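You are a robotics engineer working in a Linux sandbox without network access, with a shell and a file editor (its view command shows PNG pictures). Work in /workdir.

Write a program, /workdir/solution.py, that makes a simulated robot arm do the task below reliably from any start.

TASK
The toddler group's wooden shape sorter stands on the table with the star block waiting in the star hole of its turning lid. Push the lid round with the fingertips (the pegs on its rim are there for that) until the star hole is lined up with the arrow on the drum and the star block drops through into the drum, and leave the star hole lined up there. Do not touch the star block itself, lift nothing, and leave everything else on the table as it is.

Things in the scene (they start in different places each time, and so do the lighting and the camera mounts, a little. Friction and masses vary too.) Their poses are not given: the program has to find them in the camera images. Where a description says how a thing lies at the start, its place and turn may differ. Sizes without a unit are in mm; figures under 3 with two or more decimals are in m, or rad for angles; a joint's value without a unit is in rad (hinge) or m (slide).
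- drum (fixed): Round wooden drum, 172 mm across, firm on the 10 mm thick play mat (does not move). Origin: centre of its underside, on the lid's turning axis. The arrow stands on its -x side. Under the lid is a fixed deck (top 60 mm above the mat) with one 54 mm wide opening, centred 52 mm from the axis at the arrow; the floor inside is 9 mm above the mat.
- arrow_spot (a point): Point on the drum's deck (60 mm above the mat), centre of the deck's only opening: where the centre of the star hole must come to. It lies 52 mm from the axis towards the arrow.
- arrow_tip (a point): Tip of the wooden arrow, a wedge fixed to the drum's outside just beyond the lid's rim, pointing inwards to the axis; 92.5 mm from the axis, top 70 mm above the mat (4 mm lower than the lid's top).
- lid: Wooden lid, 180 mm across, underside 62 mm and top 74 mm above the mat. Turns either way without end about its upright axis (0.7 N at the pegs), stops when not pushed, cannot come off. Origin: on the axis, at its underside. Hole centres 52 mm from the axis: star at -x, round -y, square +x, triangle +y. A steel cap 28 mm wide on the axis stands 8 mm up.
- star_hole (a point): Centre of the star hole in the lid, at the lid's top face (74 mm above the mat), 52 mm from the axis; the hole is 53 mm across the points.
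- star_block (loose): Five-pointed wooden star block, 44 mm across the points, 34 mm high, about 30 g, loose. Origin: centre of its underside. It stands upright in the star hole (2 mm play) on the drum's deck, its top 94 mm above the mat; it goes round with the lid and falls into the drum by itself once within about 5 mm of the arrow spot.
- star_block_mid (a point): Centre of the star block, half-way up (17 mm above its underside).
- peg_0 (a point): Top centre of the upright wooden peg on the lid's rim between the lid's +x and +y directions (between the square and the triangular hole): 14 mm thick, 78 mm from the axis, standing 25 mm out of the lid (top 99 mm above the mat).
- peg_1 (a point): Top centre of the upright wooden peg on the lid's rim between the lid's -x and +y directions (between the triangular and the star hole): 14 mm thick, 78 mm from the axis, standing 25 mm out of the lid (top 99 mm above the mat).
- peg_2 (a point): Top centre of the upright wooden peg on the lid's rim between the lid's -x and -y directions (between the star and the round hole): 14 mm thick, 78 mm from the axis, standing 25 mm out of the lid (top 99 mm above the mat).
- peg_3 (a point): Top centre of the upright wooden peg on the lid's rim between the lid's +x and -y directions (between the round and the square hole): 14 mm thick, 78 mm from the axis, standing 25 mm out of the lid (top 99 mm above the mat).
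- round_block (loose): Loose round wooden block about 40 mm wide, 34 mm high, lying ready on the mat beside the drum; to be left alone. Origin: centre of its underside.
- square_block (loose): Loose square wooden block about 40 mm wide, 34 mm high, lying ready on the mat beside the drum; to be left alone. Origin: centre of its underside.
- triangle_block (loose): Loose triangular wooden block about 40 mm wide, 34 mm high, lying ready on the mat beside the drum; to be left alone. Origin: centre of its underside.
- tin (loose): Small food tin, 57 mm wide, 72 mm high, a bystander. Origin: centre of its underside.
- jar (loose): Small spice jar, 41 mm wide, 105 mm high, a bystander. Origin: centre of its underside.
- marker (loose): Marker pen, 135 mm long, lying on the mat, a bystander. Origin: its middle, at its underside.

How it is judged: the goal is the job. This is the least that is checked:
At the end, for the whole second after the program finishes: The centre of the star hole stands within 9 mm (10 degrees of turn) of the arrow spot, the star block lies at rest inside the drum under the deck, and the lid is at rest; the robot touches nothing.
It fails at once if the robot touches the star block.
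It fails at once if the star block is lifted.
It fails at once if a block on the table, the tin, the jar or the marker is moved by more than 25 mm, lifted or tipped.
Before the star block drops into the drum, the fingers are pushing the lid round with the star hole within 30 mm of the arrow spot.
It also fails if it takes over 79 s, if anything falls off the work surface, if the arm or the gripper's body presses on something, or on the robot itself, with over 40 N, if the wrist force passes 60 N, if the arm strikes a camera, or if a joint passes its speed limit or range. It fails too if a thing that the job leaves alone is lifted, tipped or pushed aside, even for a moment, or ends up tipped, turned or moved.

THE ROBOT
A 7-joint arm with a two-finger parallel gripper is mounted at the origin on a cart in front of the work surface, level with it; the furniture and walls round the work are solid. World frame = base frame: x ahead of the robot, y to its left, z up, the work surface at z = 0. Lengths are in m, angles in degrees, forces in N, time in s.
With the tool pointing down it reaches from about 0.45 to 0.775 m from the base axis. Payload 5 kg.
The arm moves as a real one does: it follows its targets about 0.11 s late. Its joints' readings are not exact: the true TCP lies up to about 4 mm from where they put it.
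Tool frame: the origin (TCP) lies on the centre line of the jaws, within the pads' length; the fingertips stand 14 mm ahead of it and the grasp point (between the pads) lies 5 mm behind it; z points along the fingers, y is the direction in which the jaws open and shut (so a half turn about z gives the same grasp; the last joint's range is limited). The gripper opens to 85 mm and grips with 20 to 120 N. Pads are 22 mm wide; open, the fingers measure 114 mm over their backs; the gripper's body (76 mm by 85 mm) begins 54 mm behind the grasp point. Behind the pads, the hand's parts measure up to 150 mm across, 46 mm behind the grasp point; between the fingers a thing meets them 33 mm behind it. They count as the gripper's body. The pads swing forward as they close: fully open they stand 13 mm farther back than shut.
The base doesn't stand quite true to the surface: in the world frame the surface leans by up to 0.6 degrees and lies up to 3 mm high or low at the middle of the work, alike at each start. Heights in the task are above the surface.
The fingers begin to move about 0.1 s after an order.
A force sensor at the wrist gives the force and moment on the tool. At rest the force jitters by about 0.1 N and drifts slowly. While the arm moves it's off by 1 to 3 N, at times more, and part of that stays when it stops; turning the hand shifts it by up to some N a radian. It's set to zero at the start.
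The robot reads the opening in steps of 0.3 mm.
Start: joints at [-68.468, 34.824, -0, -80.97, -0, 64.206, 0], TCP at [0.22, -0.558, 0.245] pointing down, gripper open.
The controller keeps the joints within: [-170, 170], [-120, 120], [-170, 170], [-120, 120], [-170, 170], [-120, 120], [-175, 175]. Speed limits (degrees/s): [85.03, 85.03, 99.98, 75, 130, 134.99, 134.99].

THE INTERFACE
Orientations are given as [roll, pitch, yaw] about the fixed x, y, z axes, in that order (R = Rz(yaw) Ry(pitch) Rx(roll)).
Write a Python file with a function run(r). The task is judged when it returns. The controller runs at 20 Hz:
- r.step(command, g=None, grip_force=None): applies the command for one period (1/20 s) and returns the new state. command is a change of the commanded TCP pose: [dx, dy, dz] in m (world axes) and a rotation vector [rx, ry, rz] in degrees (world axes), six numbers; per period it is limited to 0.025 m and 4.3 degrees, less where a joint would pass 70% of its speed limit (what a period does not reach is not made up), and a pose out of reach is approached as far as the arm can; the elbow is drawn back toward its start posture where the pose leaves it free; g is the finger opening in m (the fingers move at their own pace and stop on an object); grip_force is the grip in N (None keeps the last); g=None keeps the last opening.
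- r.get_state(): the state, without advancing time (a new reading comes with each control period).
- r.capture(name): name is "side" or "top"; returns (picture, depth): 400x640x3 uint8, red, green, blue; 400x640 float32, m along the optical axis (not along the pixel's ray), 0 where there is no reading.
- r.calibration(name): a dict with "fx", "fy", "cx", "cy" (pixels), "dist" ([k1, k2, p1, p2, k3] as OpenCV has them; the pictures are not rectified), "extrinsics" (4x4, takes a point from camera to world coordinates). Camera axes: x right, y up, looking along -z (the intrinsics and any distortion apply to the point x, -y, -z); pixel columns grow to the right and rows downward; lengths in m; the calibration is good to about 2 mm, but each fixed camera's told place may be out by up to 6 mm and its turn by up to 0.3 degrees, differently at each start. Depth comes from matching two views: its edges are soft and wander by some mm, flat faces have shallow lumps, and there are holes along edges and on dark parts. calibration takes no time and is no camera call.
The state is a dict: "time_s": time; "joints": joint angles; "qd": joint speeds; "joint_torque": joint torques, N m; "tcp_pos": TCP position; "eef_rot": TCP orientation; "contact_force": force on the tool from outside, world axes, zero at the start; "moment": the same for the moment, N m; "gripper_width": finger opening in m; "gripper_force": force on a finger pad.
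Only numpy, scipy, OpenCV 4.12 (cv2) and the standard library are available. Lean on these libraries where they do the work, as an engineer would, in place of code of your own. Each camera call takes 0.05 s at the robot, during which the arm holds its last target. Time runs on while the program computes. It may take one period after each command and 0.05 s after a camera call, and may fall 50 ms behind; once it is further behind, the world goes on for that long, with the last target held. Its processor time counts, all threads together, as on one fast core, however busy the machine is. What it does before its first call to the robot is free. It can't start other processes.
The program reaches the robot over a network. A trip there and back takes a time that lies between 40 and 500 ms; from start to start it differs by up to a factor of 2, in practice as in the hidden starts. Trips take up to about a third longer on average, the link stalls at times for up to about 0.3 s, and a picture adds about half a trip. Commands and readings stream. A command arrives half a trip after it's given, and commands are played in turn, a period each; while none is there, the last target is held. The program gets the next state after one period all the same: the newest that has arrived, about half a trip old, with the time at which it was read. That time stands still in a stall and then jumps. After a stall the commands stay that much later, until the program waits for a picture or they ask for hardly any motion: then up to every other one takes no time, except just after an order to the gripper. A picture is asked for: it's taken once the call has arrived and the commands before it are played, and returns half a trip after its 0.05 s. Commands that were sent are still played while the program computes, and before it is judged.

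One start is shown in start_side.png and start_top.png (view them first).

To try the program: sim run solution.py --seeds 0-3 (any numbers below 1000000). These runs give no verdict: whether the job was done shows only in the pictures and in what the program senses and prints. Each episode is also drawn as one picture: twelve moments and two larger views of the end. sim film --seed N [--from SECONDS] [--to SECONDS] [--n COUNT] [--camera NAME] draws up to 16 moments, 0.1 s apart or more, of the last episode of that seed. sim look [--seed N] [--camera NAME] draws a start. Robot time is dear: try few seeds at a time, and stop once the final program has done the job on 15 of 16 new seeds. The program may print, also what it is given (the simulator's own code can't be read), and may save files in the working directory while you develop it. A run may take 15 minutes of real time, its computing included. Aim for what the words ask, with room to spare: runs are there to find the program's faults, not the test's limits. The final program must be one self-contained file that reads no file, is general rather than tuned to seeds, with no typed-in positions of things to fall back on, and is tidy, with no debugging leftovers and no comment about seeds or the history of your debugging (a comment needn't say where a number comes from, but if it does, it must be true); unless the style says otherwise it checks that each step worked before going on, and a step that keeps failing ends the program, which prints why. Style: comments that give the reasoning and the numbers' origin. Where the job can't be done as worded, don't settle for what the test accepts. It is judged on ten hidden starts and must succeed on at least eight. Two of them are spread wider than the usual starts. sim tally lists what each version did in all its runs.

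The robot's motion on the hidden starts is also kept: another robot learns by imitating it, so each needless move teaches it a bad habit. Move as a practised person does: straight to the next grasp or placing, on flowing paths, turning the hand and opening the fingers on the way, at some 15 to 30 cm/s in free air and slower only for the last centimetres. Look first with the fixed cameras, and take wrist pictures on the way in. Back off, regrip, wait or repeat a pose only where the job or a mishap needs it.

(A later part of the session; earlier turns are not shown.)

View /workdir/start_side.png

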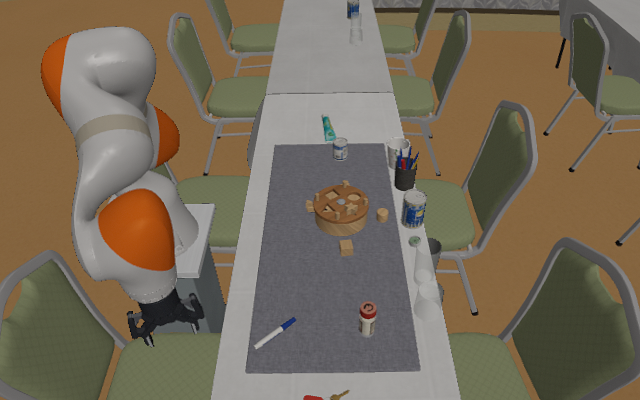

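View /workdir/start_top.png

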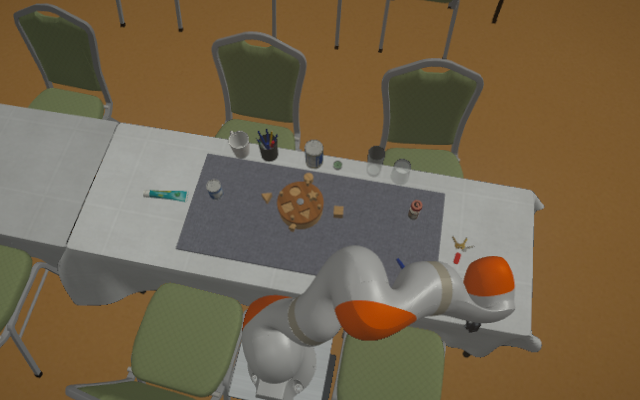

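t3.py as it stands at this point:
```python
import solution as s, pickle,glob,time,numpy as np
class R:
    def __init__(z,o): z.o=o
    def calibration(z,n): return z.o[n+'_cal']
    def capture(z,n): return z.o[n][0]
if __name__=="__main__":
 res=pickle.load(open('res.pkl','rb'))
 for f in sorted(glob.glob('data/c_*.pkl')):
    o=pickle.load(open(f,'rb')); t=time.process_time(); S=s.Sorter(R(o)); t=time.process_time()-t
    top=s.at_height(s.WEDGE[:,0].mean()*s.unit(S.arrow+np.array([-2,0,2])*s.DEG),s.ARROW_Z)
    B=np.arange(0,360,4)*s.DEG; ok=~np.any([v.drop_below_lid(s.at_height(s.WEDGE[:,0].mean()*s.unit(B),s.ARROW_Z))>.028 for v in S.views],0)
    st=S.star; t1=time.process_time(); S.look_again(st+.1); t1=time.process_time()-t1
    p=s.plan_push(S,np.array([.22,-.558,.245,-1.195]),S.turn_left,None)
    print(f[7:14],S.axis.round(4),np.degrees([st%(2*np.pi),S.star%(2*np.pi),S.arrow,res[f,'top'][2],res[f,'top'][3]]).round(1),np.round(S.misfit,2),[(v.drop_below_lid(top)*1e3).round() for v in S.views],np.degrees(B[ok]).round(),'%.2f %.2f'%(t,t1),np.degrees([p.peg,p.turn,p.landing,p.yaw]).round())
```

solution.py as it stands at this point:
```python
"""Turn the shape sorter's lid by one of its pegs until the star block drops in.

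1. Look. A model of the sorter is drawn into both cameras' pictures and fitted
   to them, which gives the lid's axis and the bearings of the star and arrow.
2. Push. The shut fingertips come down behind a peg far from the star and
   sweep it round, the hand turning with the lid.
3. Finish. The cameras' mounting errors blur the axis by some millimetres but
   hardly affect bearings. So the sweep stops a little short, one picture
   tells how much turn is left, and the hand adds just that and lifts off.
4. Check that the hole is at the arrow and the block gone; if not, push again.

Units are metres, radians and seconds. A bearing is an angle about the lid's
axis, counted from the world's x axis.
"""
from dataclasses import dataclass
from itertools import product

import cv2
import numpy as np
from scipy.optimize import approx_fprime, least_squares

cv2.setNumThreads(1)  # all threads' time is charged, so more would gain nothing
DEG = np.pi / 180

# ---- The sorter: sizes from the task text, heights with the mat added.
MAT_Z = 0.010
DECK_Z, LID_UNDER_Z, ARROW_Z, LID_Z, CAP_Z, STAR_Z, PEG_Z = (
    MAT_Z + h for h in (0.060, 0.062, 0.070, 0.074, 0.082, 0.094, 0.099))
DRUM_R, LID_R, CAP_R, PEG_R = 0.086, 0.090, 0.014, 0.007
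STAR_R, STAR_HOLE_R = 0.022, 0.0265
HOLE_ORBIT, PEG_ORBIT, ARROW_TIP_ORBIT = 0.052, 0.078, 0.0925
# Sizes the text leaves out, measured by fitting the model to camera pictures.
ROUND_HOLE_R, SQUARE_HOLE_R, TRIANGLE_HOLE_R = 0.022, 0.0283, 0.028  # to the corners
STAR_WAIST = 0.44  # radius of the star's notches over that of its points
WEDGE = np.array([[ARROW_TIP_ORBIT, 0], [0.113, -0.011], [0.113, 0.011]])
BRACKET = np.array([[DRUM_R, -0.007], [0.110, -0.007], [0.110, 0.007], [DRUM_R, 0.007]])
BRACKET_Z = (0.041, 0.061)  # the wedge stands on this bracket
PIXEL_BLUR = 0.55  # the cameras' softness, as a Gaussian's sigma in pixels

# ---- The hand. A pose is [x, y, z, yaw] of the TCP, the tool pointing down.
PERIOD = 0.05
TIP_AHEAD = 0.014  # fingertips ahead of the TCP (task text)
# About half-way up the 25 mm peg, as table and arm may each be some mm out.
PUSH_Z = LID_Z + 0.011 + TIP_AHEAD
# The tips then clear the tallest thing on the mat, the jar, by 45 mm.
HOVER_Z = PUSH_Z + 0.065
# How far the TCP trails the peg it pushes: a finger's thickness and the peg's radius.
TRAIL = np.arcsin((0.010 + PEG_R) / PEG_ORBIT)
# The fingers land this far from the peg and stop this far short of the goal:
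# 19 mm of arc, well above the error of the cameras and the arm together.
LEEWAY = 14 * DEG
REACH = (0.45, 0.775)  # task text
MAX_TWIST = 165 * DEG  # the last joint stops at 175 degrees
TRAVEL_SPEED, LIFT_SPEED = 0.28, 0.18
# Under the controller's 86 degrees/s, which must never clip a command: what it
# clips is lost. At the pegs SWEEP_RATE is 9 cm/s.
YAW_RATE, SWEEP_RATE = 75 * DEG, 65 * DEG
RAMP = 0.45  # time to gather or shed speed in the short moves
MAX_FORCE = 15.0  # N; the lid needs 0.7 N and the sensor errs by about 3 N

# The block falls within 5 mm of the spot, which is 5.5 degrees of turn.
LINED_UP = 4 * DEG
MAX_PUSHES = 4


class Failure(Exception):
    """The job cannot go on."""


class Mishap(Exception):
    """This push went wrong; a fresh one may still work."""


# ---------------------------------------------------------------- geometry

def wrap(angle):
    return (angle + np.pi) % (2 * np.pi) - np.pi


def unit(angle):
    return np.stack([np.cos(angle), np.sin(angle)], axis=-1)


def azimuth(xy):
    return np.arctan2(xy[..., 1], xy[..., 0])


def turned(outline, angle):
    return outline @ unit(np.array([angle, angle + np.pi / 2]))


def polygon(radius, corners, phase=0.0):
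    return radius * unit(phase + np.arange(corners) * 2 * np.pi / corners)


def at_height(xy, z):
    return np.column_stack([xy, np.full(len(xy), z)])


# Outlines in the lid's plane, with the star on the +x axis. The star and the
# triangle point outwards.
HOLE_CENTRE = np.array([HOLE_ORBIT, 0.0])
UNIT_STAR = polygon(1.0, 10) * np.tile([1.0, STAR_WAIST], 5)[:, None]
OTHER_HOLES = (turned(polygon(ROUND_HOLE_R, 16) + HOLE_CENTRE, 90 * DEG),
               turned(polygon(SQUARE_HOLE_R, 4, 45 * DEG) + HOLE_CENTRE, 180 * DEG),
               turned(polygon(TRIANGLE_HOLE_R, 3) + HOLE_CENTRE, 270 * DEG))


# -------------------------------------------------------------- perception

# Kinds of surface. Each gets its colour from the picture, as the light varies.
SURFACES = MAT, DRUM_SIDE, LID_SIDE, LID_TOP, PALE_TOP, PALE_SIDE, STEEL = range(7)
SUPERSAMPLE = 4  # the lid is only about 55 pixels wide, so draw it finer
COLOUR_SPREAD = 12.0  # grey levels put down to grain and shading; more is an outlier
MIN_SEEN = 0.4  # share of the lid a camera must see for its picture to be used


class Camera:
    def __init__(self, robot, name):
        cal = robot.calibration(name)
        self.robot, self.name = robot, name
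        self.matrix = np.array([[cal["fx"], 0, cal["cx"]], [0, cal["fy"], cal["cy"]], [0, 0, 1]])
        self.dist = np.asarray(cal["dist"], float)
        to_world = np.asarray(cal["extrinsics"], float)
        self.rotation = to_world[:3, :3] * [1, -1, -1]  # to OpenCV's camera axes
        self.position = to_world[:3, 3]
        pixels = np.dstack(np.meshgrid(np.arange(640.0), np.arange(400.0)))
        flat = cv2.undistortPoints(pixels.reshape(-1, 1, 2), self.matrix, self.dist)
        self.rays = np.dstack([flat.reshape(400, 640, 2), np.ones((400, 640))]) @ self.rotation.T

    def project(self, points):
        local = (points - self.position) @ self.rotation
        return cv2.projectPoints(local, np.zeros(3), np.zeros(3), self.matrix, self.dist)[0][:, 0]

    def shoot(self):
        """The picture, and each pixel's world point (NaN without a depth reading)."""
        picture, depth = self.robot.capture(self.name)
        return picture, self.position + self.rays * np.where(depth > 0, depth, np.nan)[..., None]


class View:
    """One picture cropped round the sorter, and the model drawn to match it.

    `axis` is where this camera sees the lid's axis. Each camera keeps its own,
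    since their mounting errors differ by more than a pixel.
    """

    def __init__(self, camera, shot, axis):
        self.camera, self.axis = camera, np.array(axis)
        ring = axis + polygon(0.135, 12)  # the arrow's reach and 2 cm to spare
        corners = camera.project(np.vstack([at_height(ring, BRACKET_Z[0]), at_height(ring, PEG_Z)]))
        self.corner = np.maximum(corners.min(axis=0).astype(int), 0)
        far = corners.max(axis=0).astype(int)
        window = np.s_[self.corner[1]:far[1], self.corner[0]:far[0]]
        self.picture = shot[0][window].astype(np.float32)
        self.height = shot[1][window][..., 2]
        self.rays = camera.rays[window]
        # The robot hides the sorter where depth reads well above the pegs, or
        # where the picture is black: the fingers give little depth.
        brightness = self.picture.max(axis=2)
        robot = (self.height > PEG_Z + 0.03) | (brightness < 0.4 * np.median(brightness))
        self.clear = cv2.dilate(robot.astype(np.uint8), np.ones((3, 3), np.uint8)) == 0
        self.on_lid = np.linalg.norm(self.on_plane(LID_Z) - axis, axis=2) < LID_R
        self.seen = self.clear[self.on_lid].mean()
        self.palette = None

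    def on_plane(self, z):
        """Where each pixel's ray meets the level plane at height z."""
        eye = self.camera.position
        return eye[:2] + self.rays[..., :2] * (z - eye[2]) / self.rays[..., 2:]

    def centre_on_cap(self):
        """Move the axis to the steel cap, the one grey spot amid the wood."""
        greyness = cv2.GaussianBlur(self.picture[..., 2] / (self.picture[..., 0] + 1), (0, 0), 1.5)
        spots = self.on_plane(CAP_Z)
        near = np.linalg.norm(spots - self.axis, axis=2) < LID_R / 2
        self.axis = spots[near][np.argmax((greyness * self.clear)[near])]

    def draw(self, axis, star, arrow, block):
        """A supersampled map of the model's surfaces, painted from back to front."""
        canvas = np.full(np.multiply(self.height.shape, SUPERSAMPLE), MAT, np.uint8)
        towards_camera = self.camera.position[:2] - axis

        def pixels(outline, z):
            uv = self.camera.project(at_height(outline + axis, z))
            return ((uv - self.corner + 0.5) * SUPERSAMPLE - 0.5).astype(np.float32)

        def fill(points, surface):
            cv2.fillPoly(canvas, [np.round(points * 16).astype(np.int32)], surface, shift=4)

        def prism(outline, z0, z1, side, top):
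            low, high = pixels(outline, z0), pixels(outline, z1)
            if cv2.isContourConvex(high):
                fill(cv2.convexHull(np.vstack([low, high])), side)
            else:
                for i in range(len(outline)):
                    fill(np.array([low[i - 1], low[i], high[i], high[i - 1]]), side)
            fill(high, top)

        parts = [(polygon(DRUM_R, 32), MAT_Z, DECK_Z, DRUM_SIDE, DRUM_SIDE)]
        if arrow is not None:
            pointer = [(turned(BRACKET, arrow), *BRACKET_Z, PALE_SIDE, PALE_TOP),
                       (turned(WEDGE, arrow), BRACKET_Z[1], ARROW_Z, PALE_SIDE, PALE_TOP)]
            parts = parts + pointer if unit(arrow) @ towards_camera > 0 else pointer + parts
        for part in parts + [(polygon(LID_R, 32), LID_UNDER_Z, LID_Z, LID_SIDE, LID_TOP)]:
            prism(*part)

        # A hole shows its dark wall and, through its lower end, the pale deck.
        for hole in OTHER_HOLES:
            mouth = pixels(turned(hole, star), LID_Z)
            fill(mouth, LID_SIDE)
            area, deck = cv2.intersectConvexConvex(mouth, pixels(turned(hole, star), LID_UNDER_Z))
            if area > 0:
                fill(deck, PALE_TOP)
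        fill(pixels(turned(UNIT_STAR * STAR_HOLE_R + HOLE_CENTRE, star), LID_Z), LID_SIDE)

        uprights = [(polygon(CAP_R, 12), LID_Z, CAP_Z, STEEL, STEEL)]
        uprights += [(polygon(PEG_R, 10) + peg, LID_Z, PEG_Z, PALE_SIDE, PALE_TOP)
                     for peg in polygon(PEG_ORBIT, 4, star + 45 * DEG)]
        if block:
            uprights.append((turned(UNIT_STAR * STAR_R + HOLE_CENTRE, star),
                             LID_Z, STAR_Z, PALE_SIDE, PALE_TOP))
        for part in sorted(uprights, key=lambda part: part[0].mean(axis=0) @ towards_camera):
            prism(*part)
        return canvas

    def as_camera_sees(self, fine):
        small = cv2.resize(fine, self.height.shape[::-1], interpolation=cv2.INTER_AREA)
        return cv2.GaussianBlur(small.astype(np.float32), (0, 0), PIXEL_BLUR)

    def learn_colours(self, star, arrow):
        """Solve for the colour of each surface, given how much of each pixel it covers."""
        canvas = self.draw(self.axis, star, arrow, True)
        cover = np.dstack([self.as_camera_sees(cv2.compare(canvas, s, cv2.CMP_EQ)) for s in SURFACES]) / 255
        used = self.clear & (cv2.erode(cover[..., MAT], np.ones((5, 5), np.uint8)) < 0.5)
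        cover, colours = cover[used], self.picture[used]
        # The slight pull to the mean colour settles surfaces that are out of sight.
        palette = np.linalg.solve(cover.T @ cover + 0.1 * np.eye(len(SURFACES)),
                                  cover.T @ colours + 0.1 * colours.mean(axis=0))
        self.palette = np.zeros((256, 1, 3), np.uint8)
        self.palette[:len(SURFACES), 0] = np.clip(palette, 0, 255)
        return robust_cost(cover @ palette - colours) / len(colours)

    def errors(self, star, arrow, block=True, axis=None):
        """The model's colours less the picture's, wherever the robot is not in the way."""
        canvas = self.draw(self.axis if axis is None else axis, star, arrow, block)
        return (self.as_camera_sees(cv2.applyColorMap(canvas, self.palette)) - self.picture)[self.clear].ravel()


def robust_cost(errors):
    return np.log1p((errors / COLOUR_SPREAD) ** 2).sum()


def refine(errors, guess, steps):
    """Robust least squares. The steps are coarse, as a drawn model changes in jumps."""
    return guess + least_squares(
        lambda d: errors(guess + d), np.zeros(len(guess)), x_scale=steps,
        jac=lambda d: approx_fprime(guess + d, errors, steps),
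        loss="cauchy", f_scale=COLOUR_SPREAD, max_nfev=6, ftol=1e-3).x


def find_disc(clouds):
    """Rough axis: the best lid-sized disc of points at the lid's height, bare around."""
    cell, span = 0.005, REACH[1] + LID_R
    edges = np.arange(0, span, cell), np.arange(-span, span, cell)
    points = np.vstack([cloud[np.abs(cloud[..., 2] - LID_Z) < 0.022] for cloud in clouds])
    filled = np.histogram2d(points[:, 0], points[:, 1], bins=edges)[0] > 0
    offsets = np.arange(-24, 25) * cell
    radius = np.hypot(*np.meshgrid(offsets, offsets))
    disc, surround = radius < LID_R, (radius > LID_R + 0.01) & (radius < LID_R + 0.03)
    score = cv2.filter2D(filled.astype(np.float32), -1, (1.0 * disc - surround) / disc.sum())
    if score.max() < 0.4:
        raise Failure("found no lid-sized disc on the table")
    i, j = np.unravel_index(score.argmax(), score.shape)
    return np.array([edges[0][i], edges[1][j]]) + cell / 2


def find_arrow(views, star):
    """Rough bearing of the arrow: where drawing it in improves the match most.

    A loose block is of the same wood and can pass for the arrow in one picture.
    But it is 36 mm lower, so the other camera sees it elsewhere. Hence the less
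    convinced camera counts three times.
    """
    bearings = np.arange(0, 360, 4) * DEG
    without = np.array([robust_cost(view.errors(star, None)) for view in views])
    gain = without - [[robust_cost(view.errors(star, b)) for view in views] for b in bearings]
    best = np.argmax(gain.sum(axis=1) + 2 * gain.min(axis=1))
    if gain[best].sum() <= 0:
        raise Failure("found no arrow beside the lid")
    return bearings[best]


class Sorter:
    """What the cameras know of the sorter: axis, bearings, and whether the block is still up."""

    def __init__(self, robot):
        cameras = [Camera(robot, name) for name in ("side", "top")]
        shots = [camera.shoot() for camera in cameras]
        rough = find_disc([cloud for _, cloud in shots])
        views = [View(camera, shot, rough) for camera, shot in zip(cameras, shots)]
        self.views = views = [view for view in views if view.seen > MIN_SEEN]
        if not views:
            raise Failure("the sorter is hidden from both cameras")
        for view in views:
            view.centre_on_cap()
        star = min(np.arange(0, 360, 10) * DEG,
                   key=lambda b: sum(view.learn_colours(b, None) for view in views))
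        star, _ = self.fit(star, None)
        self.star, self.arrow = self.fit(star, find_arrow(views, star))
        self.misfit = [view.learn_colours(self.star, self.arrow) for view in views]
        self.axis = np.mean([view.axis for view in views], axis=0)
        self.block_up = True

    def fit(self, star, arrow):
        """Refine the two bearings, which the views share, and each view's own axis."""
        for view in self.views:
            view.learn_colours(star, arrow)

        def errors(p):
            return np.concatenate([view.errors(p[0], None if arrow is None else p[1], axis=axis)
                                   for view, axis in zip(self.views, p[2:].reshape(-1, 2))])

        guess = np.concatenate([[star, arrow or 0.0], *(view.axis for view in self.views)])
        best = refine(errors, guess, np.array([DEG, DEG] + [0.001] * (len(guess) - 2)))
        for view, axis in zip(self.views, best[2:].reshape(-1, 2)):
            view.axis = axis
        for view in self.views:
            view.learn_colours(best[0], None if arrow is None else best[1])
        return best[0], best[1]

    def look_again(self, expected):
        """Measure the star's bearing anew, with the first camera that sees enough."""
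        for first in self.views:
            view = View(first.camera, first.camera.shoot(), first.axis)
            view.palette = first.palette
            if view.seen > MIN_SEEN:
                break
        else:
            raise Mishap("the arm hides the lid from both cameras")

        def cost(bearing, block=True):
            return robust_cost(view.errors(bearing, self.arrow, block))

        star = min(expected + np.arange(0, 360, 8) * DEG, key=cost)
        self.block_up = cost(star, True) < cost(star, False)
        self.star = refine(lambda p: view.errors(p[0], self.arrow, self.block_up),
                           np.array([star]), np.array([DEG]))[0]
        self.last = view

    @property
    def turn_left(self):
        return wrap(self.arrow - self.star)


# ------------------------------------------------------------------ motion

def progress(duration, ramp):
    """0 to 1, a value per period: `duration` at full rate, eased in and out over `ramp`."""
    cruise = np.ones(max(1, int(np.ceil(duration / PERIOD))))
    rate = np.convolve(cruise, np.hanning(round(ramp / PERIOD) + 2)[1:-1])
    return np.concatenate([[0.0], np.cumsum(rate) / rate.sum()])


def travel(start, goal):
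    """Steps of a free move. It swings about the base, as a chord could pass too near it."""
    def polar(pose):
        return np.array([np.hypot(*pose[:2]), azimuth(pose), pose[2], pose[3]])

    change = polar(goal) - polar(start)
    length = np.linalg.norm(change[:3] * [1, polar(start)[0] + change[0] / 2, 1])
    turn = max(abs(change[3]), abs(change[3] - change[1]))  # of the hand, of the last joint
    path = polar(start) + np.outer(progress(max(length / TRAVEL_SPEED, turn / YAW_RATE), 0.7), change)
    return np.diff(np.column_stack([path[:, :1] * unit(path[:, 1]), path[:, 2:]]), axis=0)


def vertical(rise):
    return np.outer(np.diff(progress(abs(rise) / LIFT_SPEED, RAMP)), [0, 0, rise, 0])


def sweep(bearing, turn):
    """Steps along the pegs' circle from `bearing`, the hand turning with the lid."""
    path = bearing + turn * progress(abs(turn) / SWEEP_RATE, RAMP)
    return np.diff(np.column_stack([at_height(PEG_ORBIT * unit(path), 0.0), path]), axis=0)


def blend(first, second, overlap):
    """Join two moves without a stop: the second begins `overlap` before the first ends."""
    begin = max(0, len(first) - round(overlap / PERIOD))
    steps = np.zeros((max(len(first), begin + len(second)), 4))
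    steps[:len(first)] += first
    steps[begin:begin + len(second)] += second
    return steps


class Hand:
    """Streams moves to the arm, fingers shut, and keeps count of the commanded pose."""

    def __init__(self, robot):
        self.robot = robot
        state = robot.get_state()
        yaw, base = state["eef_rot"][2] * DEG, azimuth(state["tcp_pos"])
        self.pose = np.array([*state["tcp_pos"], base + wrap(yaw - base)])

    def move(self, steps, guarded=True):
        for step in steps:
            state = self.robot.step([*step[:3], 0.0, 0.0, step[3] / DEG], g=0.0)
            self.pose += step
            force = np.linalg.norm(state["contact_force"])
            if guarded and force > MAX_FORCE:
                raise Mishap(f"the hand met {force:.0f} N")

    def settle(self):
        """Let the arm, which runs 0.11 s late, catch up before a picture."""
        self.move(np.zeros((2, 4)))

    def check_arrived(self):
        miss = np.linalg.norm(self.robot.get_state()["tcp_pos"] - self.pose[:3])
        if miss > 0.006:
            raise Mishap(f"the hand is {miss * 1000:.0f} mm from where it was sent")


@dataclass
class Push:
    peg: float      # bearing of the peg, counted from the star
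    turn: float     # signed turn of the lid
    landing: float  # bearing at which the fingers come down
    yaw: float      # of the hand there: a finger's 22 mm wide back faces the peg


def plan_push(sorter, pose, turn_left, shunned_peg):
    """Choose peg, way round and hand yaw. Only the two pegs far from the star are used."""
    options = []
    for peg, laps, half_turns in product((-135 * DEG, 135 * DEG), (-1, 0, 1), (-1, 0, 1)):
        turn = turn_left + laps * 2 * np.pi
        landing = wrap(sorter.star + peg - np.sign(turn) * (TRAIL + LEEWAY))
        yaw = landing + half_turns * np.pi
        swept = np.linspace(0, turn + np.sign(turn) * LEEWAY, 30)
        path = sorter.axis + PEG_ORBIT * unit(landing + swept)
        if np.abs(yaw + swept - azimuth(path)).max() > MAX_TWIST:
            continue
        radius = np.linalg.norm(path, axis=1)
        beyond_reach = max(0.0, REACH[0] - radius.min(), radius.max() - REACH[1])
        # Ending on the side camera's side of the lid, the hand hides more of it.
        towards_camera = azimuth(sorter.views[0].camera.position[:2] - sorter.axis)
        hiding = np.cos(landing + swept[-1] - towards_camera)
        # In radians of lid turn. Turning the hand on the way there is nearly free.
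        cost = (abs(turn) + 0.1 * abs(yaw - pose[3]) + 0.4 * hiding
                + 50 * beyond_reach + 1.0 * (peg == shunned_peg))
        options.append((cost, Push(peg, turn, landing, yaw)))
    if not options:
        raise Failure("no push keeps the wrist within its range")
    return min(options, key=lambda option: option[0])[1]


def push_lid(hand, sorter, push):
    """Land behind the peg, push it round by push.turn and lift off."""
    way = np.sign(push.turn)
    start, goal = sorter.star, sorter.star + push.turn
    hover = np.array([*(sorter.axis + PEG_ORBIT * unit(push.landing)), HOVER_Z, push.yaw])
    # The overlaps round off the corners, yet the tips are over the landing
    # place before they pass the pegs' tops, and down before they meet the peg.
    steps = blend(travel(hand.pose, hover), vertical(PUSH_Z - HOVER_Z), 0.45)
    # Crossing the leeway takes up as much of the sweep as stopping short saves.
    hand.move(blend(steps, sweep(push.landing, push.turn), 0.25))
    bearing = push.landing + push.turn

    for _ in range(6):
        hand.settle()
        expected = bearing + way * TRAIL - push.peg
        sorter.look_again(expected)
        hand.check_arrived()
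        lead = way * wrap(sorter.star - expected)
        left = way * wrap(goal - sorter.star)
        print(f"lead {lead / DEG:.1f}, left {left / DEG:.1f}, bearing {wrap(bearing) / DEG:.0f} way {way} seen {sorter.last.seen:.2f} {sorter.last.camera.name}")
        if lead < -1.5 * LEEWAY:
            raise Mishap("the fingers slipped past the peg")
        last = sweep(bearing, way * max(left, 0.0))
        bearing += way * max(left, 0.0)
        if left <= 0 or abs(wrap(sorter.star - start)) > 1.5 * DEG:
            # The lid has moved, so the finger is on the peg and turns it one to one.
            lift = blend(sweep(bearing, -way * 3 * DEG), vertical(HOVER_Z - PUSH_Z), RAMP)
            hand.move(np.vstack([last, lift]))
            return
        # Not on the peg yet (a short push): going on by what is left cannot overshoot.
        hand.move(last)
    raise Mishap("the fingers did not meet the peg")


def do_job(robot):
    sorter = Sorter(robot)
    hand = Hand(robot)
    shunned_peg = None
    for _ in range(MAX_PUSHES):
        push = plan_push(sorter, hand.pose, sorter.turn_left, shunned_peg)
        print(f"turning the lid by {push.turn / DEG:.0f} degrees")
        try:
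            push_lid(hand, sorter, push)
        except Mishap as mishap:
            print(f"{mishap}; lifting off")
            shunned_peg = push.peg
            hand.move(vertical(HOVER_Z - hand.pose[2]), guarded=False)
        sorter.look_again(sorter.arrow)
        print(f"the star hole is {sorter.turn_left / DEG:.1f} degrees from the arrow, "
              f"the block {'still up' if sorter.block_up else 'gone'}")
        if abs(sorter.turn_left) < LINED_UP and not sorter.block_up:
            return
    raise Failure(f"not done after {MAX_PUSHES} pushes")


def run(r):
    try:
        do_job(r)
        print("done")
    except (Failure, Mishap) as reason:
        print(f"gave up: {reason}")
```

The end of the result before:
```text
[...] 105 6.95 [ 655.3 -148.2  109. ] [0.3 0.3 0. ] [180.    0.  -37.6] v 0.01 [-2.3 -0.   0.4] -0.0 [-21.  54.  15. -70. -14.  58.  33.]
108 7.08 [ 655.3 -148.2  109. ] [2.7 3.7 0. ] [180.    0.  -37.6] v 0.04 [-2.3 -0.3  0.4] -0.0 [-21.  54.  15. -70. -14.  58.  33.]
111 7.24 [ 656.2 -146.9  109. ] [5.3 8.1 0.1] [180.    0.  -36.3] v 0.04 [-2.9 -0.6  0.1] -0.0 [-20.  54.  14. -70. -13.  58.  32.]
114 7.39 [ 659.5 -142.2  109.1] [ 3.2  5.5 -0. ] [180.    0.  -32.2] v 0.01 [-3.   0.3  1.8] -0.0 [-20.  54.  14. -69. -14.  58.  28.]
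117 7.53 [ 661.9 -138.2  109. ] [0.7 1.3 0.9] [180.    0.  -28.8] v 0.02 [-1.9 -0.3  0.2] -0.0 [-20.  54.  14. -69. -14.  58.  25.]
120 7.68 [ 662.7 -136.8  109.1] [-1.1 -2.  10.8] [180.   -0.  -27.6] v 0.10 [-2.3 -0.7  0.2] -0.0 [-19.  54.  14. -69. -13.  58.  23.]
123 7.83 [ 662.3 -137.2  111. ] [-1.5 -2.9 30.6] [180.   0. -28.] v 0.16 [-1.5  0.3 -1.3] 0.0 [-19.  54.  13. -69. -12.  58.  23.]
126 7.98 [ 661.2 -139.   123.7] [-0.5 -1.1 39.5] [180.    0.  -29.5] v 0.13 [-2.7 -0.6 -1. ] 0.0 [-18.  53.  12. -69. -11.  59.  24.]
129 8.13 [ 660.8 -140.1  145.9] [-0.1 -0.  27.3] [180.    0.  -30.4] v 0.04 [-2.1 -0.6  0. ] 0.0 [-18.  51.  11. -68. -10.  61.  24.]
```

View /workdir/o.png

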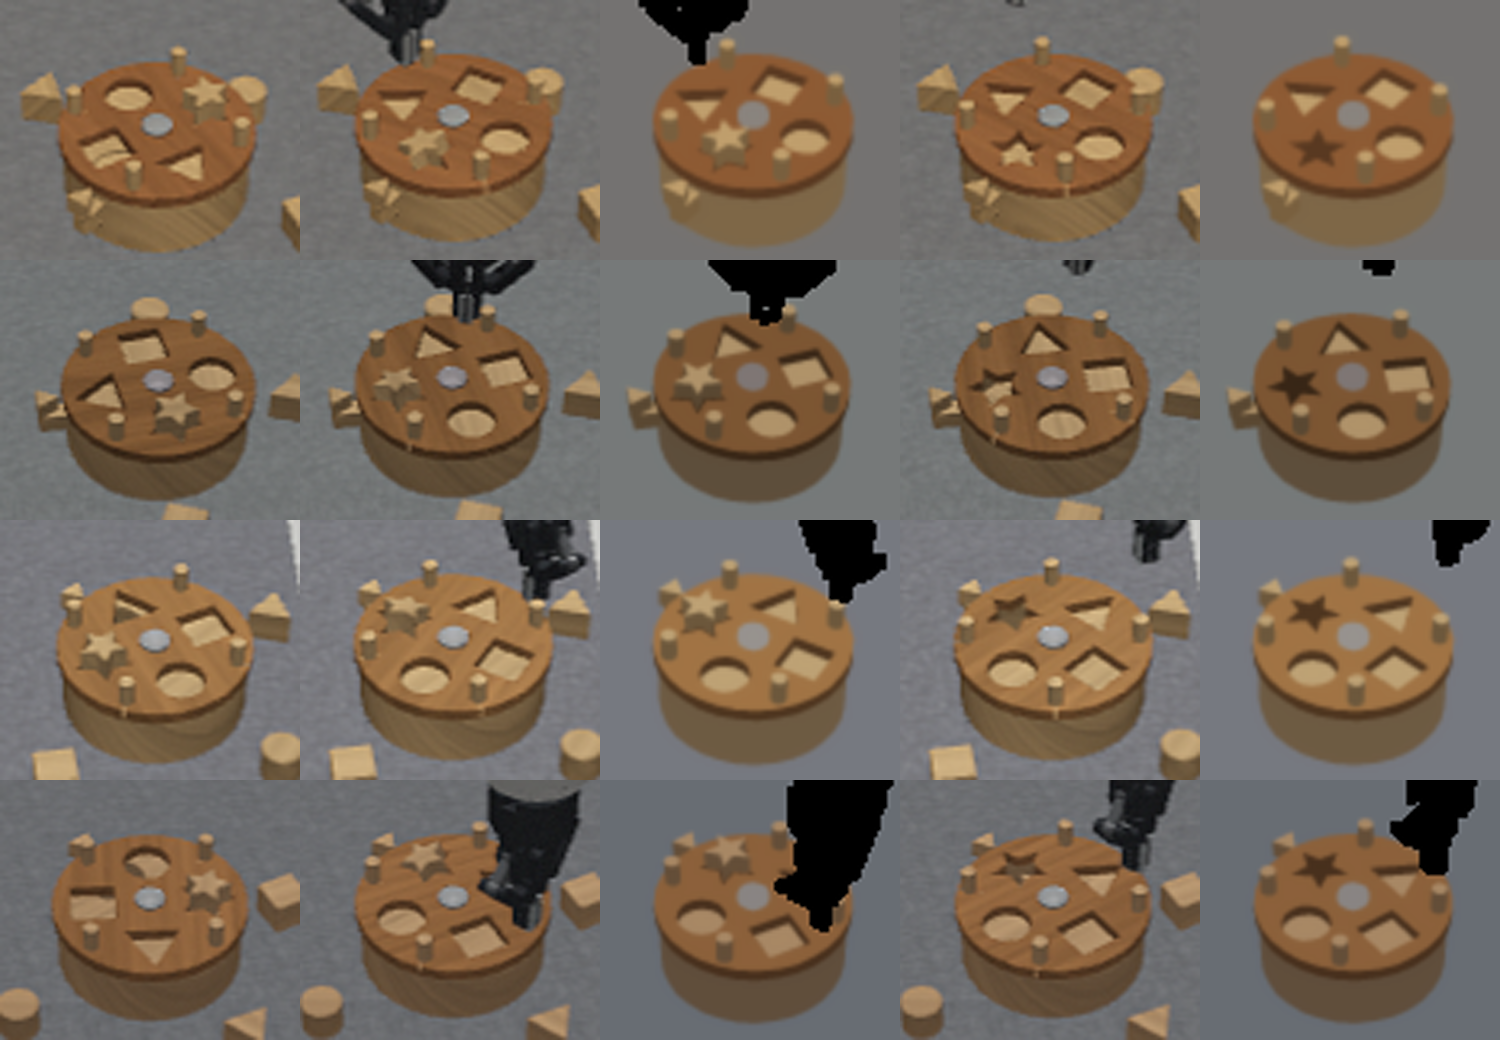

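```bash
cd /workdir; cat solution.py > probe.py; cat >> probe.py <<'E'

def run(r):
    import pickle
    S=Sorter(r); h=Hand(r); p=plan_push(S,h.pose,S.turn_left,None); push_lid(h,S,p); h.settle(); h.settle()
    b=azimuth(h.pose[:2]-S.axis); h.move(sweep(b,-np.sign(p.turn)*12*DEG)); h.move(vertical(PUSH_Z-h.pose[2])); h.move(np.zeros((8,4)))
    f0=r.get_state()['contact_force'][2]
    for i in range(100):
        h.move([np.array([0,0,-.0003,0])]); st=r.get_state()
        if st['contact_force'][2]-f0>2: break
    print("touch at tcp z %.4f -> clearance %.1f mm"%(st['tcp_pos'][2],(PUSH_Z-st['tcp_pos'][2])*1e3),S.axis)
    h.move(vertical(.1),False)
    h.move(travel(h.pose,np.array([*(.5*unit(-.9)),.2,h.pose[3]-.9])),False); h.move(np.zeros((6,4)))
    v=[View(w.camera,w.camera.shoot(),w.axis) for w in S.views]
    cv2.imwrite("end_%.3f.png"%S.axis[0],np.hstack([cv2.resize(w.picture[...,::-1].astype(np.uint8),(500,480),interpolation=cv2.INTER_CUBIC) for w in v]))
    for w in v:
        m=np.linalg.norm(w.on_plane(LID_Z)-w.axis-HOLE_ORBIT*unit(S.arrow),axis=2)<.008
        print(w.camera.name,'hole depth below lid',np.nanmedian(w.height[w.on_lid])-np.nanmin(w.height[m]))
    h.move(travel(h.pose,np.array([*(.46*unit(-.45)),.2,-.45])),False); h.move(vertical(PUSH_Z-.2),False)
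    for k in range(6):
        h.move(np.tile([*(-.002*unit(-.45)),0,0],(5,1)),False); h.move(np.zeros((5,4)),False); st=r.get_state()
        print('r cmd %.3f got %.4f z %.4f q4 %.1f'%(np.hypot(*h.pose[:2]),np.hypot(*st['tcp_pos'][:2]),st['tcp_pos'][2],st['joints'][3]),st['eef_rot'].round(1))
E
sim run probe.py --seeds 6,7 | grep -v drawn; python3 -c "
import cv2,glob,numpy as np
cv2.imwrite('o.png',np.vstack([cv2.imread(f) for f in glob.glob('end_*.png')]))"
```

View /workdir/o.png

```text
seed 6: ran (25.92 s, 0.86 s of it while the program computed)
  peaks (forces smoothed over 0.04 s; joint_speed as a share of its limit): {'wrist_N': 44.27, 'joint_speed': 0.45}
  printed:
    lead 0.7, left 13.3, bearing 57 way -1.0 seen 1.00 side
    touch at tcp z 0.1003 -> clearance 8.7 mm [0.61240358 0.03401906]
    side hole depth below lid 0.03410162474558098
    top hole depth below lid 0.0430449010363434
    r cmd 0.450 got 0.4577 z 0.1091 q4 -112.0 [180.    0.  -25.8]
    r cmd 0.440 got 0.4432 z 0.1090 q4 -114.4 [180.   -0.  -25.8]
    r cmd 0.430 got 0.4310 z 0.1090 q4 -116.4 [180.    0.  -25.8]
    r cmd 0.420 got 0.4212 z 0.1090 q4 -118.0 [180.    0.  -25.8]
    r cmd 0.410 got 0.4114 z 0.1090 q4 -119.6 [-180.     0.   -25.8]
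    r cmd 0.400 got 0.4079 z 0.1096 q4 -119.9 [180.    0.3 -25.8]
seed 7: stopped at 12.82 s: the force at the wrist passed 60 N (12.82 s, 0.76 s of it while the program computed)
  peaks (forces smoothed over 0.04 s; joint_speed as a share of its limit): {'wrist_N': 60.55, 'joint_speed': 0.41}
  printed:
    lead 7.2, left 6.8, bearing -13 way 1.0 seen 0.94 side
    touch at tcp z 0.1003 -> clearance 8.7 mm [0.48371902 0.18180384]
2 run
```

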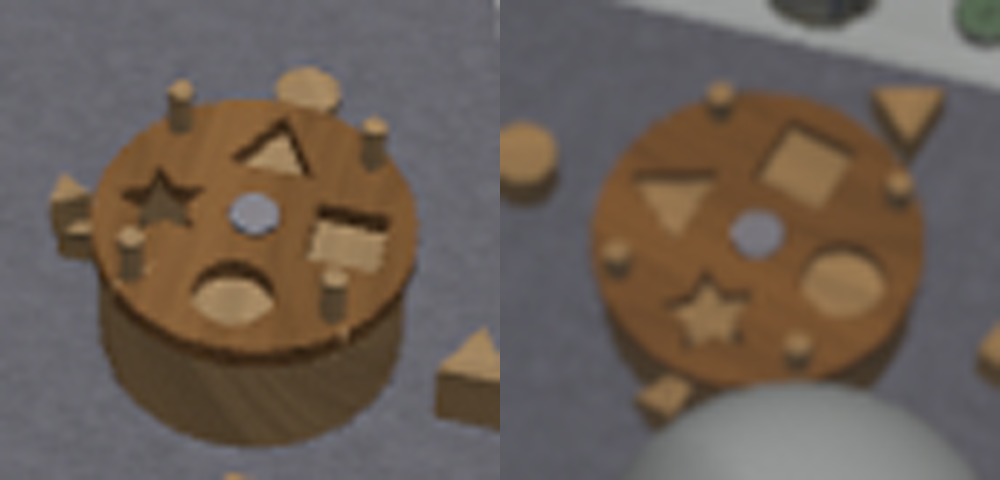

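```bash
cd /workdir; rm -f end_*.png; python3 - <<'E'
s=open('solution.py').read()
def rep(a,b):
    global s
    assert s.count(a)==1,a
    s=s.replace(a,b)
a=s.index('# ---- The hand.'); b=s.index('class Failure')
s=s[:a]+'''# ---- The hand. A pose is [x, y, z, yaw] of the TCP, the tool pointing down.
PERIOD = 0.05
TIP_AHEAD = 0.014  # fingertips ahead of the TCP (task text)
FINGER = (0.114 - 0.085) / 2  # thickness: the open fingers' backs less the opening
# Half-way up the 25 mm peg, as table and arm may each be some millimetres out.
PUSH_Z = LID_Z + 0.013 + TIP_AHEAD
# Here the tips clear the tallest thing on the mat, the jar, by over 40 mm.
HOVER_Z = PUSH_Z + 0.065
# How far the TCP trails the peg it pushes.
TRAIL = np.arcsin((FINGER + PEG_R) / PEG_ORBIT)
# The fingers land this far from the peg and stop this far short of the goal:
# 19 mm of arc, where cameras and arm together typically err by 4 mm.
LEEWAY = 14 * DEG
# At the pegs' height the elbow meets its stop at 0.41 (measured); the outer
# limit is the task text's.
REACH = (0.425, 0.775)
MAX_TWIST = 165 * DEG  # the last joint stops at 175 degrees
TRAVEL_SPEED, LIFT_SPEED = 0.28, 0.18  # a practised person's pace in free air
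# Under the controller's 86 degrees/s, since what it clips from a command is
# lost. At the pegs SWEEP_RATE is 9 cm/s.
YAW_RATE, SWEEP_RATE = 75 * DEG, 65 * DEG
TRAVEL_RAMP, RAMP = 0.7, 0.45  # time to gather or shed speed in long and short moves
MAX_FORCE = 20.0  # N; the lid needs 0.7 N, but the sensor errs by several

# The block falls within 5 mm of the spot, which is 5.5 degrees of turn.
LINED_UP = 4 * DEG
NUDGE = 7 * DEG  # carries a stuck block right across that range
MAX_PUSHES = 5
MAX_LOOKS = 6  # per push


'''+s[b:]
rep("turn / YAW_RATE), 0.7), change)","turn / YAW_RATE), TRAVEL_RAMP), change)")
rep("    path = polar(start) + np.outer(progress(max(length / TRAVEL_SPEED, turn / YAW_RATE), TRAVEL_RAMP), change)\n",
"    duration = max(length / TRAVEL_SPEED, turn / YAW_RATE)\n    path = polar(start) + np.outer(progress(duration, TRAVEL_RAMP), change)\n")
rep("MIN_SEEN = 0.4  # share of the lid a camera must see for its picture to be used\n",
"# Share of the lid a camera must see: to find it (the cap is then in view), and to follow its turn.\nSEEN_TO_FIND, SEEN_TO_FOLLOW = 0.65, 0.3\n")
rep('''        cover = np.dstack([self.as_camera_sees(cv2.compare(canvas, s, cv2.CMP_EQ)) for s in SURFACES]) / 255
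''','''        cover = np.dstack([self.as_camera_sees(cv2.compare(canvas, surface, cv2.CMP_EQ)) / 255
                           for surface in SURFACES])
''')
rep('''"""Solve for the colour of each surface, given how much of each pixel it covers."""''',
'''"""Solve for each surface's colour from its share of each pixel; return the misfit."""''')
rep('''        return (self.as_camera_sees(cv2.applyColorMap(canvas, self.palette)) - self.picture)[self.clear].ravel()
''','''        model = self.as_camera_sees(cv2.applyColorMap(canvas, self.palette))
        return (model - self.picture)[self.clear].ravel()
''')
rep('''        self.height = shot[1][window][..., 2]
''','''        self.shape = self.picture.shape[:2]
''')
rep("robot = (self.height > PEG_Z + 0.03) |","height = shot[1][window][..., 2]\n        robot = (height > PEG_Z + 0.03) |")
s=s.replace("self.height.shape","self.shape")
rep('''        self.on_lid = np.linalg.norm(self.on_plane(LID_Z) - axis, axis=2) < LID_R
        self.seen = self.clear[self.on_lid].mean()
''','''        self.seen = self.clear[np.linalg.norm(self.on_plane(LID_Z) - axis, axis=2) < LID_R].mean()
''')
rep('''"""A supersampled map of the model's surfaces, painted from back to front."""''',
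'''"""A supersampled map of the model's surfaces, painted from back to front.

        `star` and `arrow` are bearings (arrow None leaves it out); `block` says
        whether the star block still stands in its hole.
        """''')
rep('''    points = np.vstack([cloud[np.abs(cloud[..., 2] - LID_Z) < 0.022] for cloud in clouds])
''','''    # The band allows for the depth's bias of about 1 cm and still leaves out the loose blocks.
    points = np.vstack([cloud[np.abs(cloud[..., 2] - LID_Z) < 0.022] for cloud in clouds])
''')
rep("    if score.max() < 0.4:\n","    if score.max() < 0.4:  # a perfect disc scores 1\n")
rep("def find_arrow(",'''def find_star(views):
    """Rough bearing of the star: the turn of the lid that explains the pictures best."""
    bearings = np.arange(0, 360, 10) * DEG
    misfit = np.array([sum(view.learn_colours(b, None) for view in views) for b in bearings])
    best = bearings[misfit.argmin()]
    # The pegs repeat every quarter turn, and a wrong quarter could steer the fingers into the block.
    if misfit.min() > 0.95 * misfit[np.abs(wrap(bearings - best)) > 45 * DEG].min():
        raise Failure("cannot tell which hole holds the star")
    return best


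def find_arrow(''')
a=s.index('class Sorter'); b=s.index('# ------------------------------------------------------------------ motion')
s=s[:a]+'''class Sorter:
    """What the cameras know of the sorter: axis, bearings, and whether the block is still up."""

    def __init__(self, robot):
        cameras = [Camera(robot, name) for name in ("side", "top")]
        shots = [camera.shoot() for camera in cameras]
        rough = find_disc([cloud for _, cloud in shots])
        views = [View(camera, shot, rough) for camera, shot in zip(cameras, shots)]
        self.views = [view for view in views if view.seen > SEEN_TO_FIND]
        if not self.views:
            raise Failure("the sorter is hidden from both cameras")
        for view in self.views:
            view.centre_on_cap()
        # The lid is fitted first: the small arrow only stands out against a good fit.
        self.star, self.arrow, self.block_up = find_star(self.views), None, True
        self.fit()
        self.arrow = find_arrow(self.views, self.star)
        self.fit()
        # The two mounts err independently and about equally, so take the mean.
        self.axis = np.mean([view.axis for view in self.views], axis=0)
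        # 6 mm and 0.3 degrees at the mount come to at most about 2 cm at the lid.
        if np.linalg.norm(self.views[0].axis - self.axis) > 0.02:
            raise Failure("the cameras disagree on where the sorter stands")

    def fit(self):
        """Refine the bearings known so far, which the views share, and each view's own axis."""
        bearings = [self.star] if self.arrow is None else [self.star, self.arrow]
        count = len(bearings)

        def unpack(p):
            return p[0], p[1] if count == 2 else None, p[count:].reshape(-1, 2)

        def errors(p):
            star, arrow, axes = unpack(p)
            return np.concatenate([view.errors(star, arrow, axis=axis)
                                   for view, axis in zip(self.views, axes)])

        for view in self.views:
            view.learn_colours(self.star, self.arrow)
        guess = np.concatenate([bearings, *(view.axis for view in self.views)])
        steps = np.array([DEG] * count + [0.001] * (len(guess) - count))
        self.star, self.arrow, axes = unpack(refine(errors, guess, steps))
        for view, axis in zip(self.views, axes):
            view.axis = axis
            view.learn_colours(self.star, self.arrow)

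    def look_again(self, expected):
        """Measure the star's bearing anew, and see whether the block is still up.

        The side camera is asked first: the arm mostly hides the lid from the top one.
        """
        for first in self.views:
            view = View(first.camera, first.camera.shoot(), first.axis)
            view.palette = first.palette
            if view.seen > SEEN_TO_FOLLOW:
                break
        else:
            raise Mishap("the arm hides the lid from both cameras")

        def cost(bearing, block=True):
            return robust_cost(view.errors(bearing, self.arrow, block))

        # Search right round, so that a lid that did not follow the hand is noticed.
        star = min(expected + np.arange(0, 360, 8) * DEG, key=cost)
        self.block_up = cost(star, True) <= cost(star, False)
        self.star = refine(lambda p: view.errors(p[0], self.arrow, self.block_up),
                           np.array([star]), np.array([DEG]))[0]

    @property
    def turn_left(self):
        return wrap(self.arrow - self.star)


'''+s[b:]
a=s.index('def plan_push')
s=s[:a]+'''def plan_push(sorter, pose, wanted_turn, shunned_peg):
    """Choose the peg, the way round and the hand's yaw.

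    Only the two pegs far from the star are used, which keeps the fingers over
    5 cm from the block.
    """
    towards_camera = azimuth(sorter.views[0].camera.position[:2] - sorter.axis)
    options = []
    for peg, laps, half_turns in product((-135 * DEG, 135 * DEG), (-1, 0, 1), (-1, 0, 1)):
        turn = wanted_turn + laps * 2 * np.pi
        landing = wrap(sorter.star + peg - np.sign(turn) * (TRAIL + LEEWAY))
        yaw = landing + half_turns * np.pi
        swept = np.linspace(0, turn + np.sign(turn) * LEEWAY, 30)
        path = sorter.axis + PEG_ORBIT * unit(landing + swept)
        if np.abs(yaw + swept - azimuth(path)).max() > MAX_TWIST:
            continue
        radius = np.linalg.norm(path, axis=1)
        beyond_reach = max(0.0, REACH[0] - radius.min(), radius.max() - REACH[1])
        # The nearer the camera the hand ends up, the more of the lid it hides.
        hiding = np.cos(landing + swept[-1] - towards_camera)
        # Costs are in radians of lid turn. Turning the hand on the way there is
        # nearly free; a centimetre out of reach outweighs a quarter turn.
        cost = (abs(turn) + 0.1 * abs(yaw - pose[3]) + 0.4 * hiding
                + 200 * beyond_reach + 1.5 * (peg == shunned_peg))
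        options.append((cost, Push(peg, turn, landing, yaw)))
    if not options:
        raise Failure("no push keeps the wrist within its range")
    return min(options, key=lambda option: option[0])[1]


def push_lid(hand, sorter, push):
    """Land behind the peg, push it round by push.turn and lift off."""
    way = np.sign(push.turn)
    start, goal = sorter.star, sorter.star + push.turn
    hover = np.array([*(sorter.axis + PEG_ORBIT * unit(push.landing)), HOVER_Z, push.yaw])
    # The overlaps round off the corners, yet the tips are over the landing
    # place before they pass the pegs' tops, and down before they meet the peg.
    steps = blend(travel(hand.pose, hover), vertical(PUSH_Z - HOVER_Z), 0.45)
    # The first LEEWAY of this sweep only closes the gap, so the lid stops that much short.
    hand.move(blend(steps, sweep(push.landing, push.turn), 0.25))
    bearing = push.landing + push.turn

    for _ in range(MAX_LOOKS):
        hand.settle()
        expected = bearing + way * TRAIL - push.peg  # the star's bearing with the finger on the peg
        sorter.look_again(expected)
        hand.check_arrived()
        if way * wrap(expected - sorter.star) > 1.5 * LEEWAY:
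            raise Mishap("the fingers slipped past the peg")
        left = max(0.0, way * wrap(goal - sorter.star))
        print(f"{left / DEG:.1f} degrees to go")
        steps = sweep(bearing, way * left)
        bearing += way * left
        # Bearings repeat to 0.5 degrees. If the lid has clearly moved, the finger
        # is on the peg and the lid follows it one to one.
        if left == 0 or abs(wrap(sorter.star - start)) > 1.5 * DEG:
            # Ease 4 mm off the peg while rising, so as not to drag it.
            lift = blend(sweep(bearing, -way * 3 * DEG), vertical(HOVER_Z - PUSH_Z), RAMP)
            hand.move(np.vstack([steps, lift]))
            return
        # A short push may not have met the peg yet. Going on by what is left cannot overshoot.
        hand.move(steps)
    raise Mishap("the fingers did not meet the peg")


def do_job(robot):
    sorter = Sorter(robot)
    shunned_peg = None
    for _ in range(MAX_PUSHES):
        turn = sorter.turn_left
        if abs(turn) < LINED_UP:
            # Lined up, yet the block has stuck: push it across the opening to free
            # it. The next push brings the hole back.
            turn += np.copysign(NUDGE, turn)
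        hand = Hand(robot)
        push = plan_push(sorter, hand.pose, turn, shunned_peg)
        print(f"turning the lid by {push.turn / DEG:.0f} degrees")
        try:
            push_lid(hand, sorter, push)
        except Mishap as mishap:
            print(f"{mishap}; lifting off")
            # An error in the axis that made one peg slip lies along the other's path.
            shunned_peg = push.peg
            hand.move(vertical(max(0.0, HOVER_Z - hand.pose[2])), guarded=False)
        sorter.look_again(sorter.arrow)
        print(f"the star hole is {sorter.turn_left / DEG:.1f} degrees from the arrow, "
              f"the block {'is still up' if sorter.block_up else 'has dropped'}")
        if abs(sorter.turn_left) < LINED_UP and not sorter.block_up:
            return
    raise Failure(f"not done after {MAX_PUSHES} pushes")


def run(r):
    try:
        do_job(r)
        print("done")
    except (Failure, Mishap) as reason:
        print(f"gave up: {reason}")
'''
open('solution.py','w').write(s)
E
cat > t6.py <<'E'
from t3 import *
import cv2,copy
_fs=s.find_star; info={}
def fs(views):
    B=np.arange(0,360,10)*s.DEG; m=np.array([sum(v.learn_colours(b,None) for v in views) for b in B]); info['r']=m.min()/m[abs(s.wrap(B-B[m.argmin()]))>.78].min(); return _fs(views)
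s.find_star=fs
for f in sorted(glob.glob('data/c_*.pkl')):
    o=pickle.load(open(f,'rb')); S=s.Sorter(R(o)); line='%s %s r %.2f'%(f[7:14],np.degrees([S.star,S.arrow]).round(1),info['r'])
    for cut in(-.07,-.03,.02):   # arm hiding the robot's side of the lid from the top camera
        p=copy.deepcopy(o); im,d=p['top'][0]; cam=S.views[1].camera
        xy=cam.position[:2]+cam.rays[...,:2]*(s.LID_Z-cam.position[2])/cam.rays[...,2:]
        m=np.linalg.norm(xy-S.axis-[cut-.15,0],axis=2)<.15; im[m]=150; d[m]=1.1
        try:
            T=s.Sorter(R(p)); line+=' | n%d %s %s %.2f'%(len(T.views),np.degrees(s.wrap(np.array([T.star-S.star,T.arrow-S.arrow]))).round(1),((T.axis-S.axis)*1e3).round(),info['r'])
        except s.Failure as e: line+=' | '+str(e)
    print(line)
E
OMP_NUM_THREADS=1 python3 t6.py
```

```text
0.24863 [232.1 131.8] r 0.82 | n2 [ 0.  -0.2] [-0. -0.] 0.81 | n2 [ 0.  -0.3] [-0. -0.] 0.87 | n1 [0.2 0.2] [ 2. -4.] 0.94
0.24903 [285.8 189.5] r 0.79 | n2 [ 0.  -0.2] [-0.  0.] 0.77 | n2 [-0.  -0.9] [-0.  0.] 0.78 | n1 [-0.1 -0.3] [ 2. -1.] 0.85
0.24919 [210.5 152.6] r 0.79 | n2 [ 0.1 -0.6] [-0. -0.] 0.77 | n2 [-0.  -0.6] [-0. -0.] 0.81 | n1 [ 0.2 -0.6] [-10.  -2.] 0.91
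0.24979 [ 47.4 148.6] r 0.80 | n2 [-0.1  0.2] [-0. -0.] 0.78 | n2 [-0.   0.1] [-0. -0.] 0.81 | n1 [-0.2  0.2] [-2.  2.] 0.93
0.25031 [  0.5 124.4] r 0.67 | n2 [ 0.  -0.4] [-0. -0.] 0.64 | n2 [-0.1 -0.4] [-0. -0.] 0.62 | n1 [-0.  -0.4] [-3.  1.] 0.76
0.25052 [ 29.1 231.6] r 0.81 | n2 [-0.1 -0.1] [-0. -0.] 0.78 | n2 [-0.2 -0.1] [-0. -0.] 0.78 | n1 [-0.2 -0.2] [ 4. -8.] 0.94
0.26134 [ 43.5 139.5] r 0.83 | n2 [-0.1  0. ] [-0.  0.] 0.81 | n2 [-0.1  0.4] [-0.  0.] 0.84 | n1 [-1.00e-01 -1.12e+02] [-0.  2.] 0.93
0.26429 [204.2 133. ] r 0.87 | n2 [-0.  0.] [-0. -0.] 0.86 | n2 [ 0.  -0.2] [-0. -0.] 0.87 | cannot tell which hole holds the star
0.26740 [303.8 165. ] r 0.89 | n2 [0.1 0.3] [-0.  0.] 0.87 | n2 [-0.1  0.1] [-0.  0.] 0.88 | n1 [-0.1  0.3] [4. 3.] 0.95
0.26881 [229.  143.3] r 0.86 | n2 [ 0.  -0.2] [-0. -0.] 0.84 | n2 [0.2 0.2] [-0.  0.] 0.87 | cannot tell which hole holds the star
0.27015 [269.8 128. ] r 0.80 | n2 [-0.  0.] [-0. -0.] 0.78 | n2 [-0.1 -0. ] [-0.  0.] 0.78 | n1 [-0.2  0. ] [ 1. -3.] 0.90
0.27299 [215.3 125.8] r 0.78 | n2 [-0. -0.] [-0.  0.] 0.77 | n2 [0.2 0.2] [-1. -0.] 0.82 | n1 [0.4 0.1] [6. 2.] 0.83
0.27416 [ 94.6 221.6] r 0.84 | n2 [-0.   0.1] [-0. -0.] 0.83 | n2 [-0.1  0.1] [-0. -0.] 0.84 | n1 [ -0.2 166.4] [ 1. -8.] 0.87
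0.27503 [  1.6 212.9] r 0.73 | n2 [0.  0.1] [-0. -0.] 0.69 | n2 [-0.1 -0. ] [-0. -0.] 0.68 | n1 [-0.1  0. ] [ 1. -0.] 0.82
0.27529 [223.8 155.1] r 0.78 | n2 [-0.   0.8] [-0.  0.] 0.76 | n2 [-0.2 -0.1] [-0.  0.] 0.78 | n1 [0.1 0.5] [-1.  3.] 0.83
0.27846 [134.3 212. ] r 0.77 | n2 [0.1 0.3] [-0.  0.] 0.75 | n2 [0.2 0.3] [-0.  0.] 0.79 | n1 [0.3 0.3] [-7.  0.] 0.85
```

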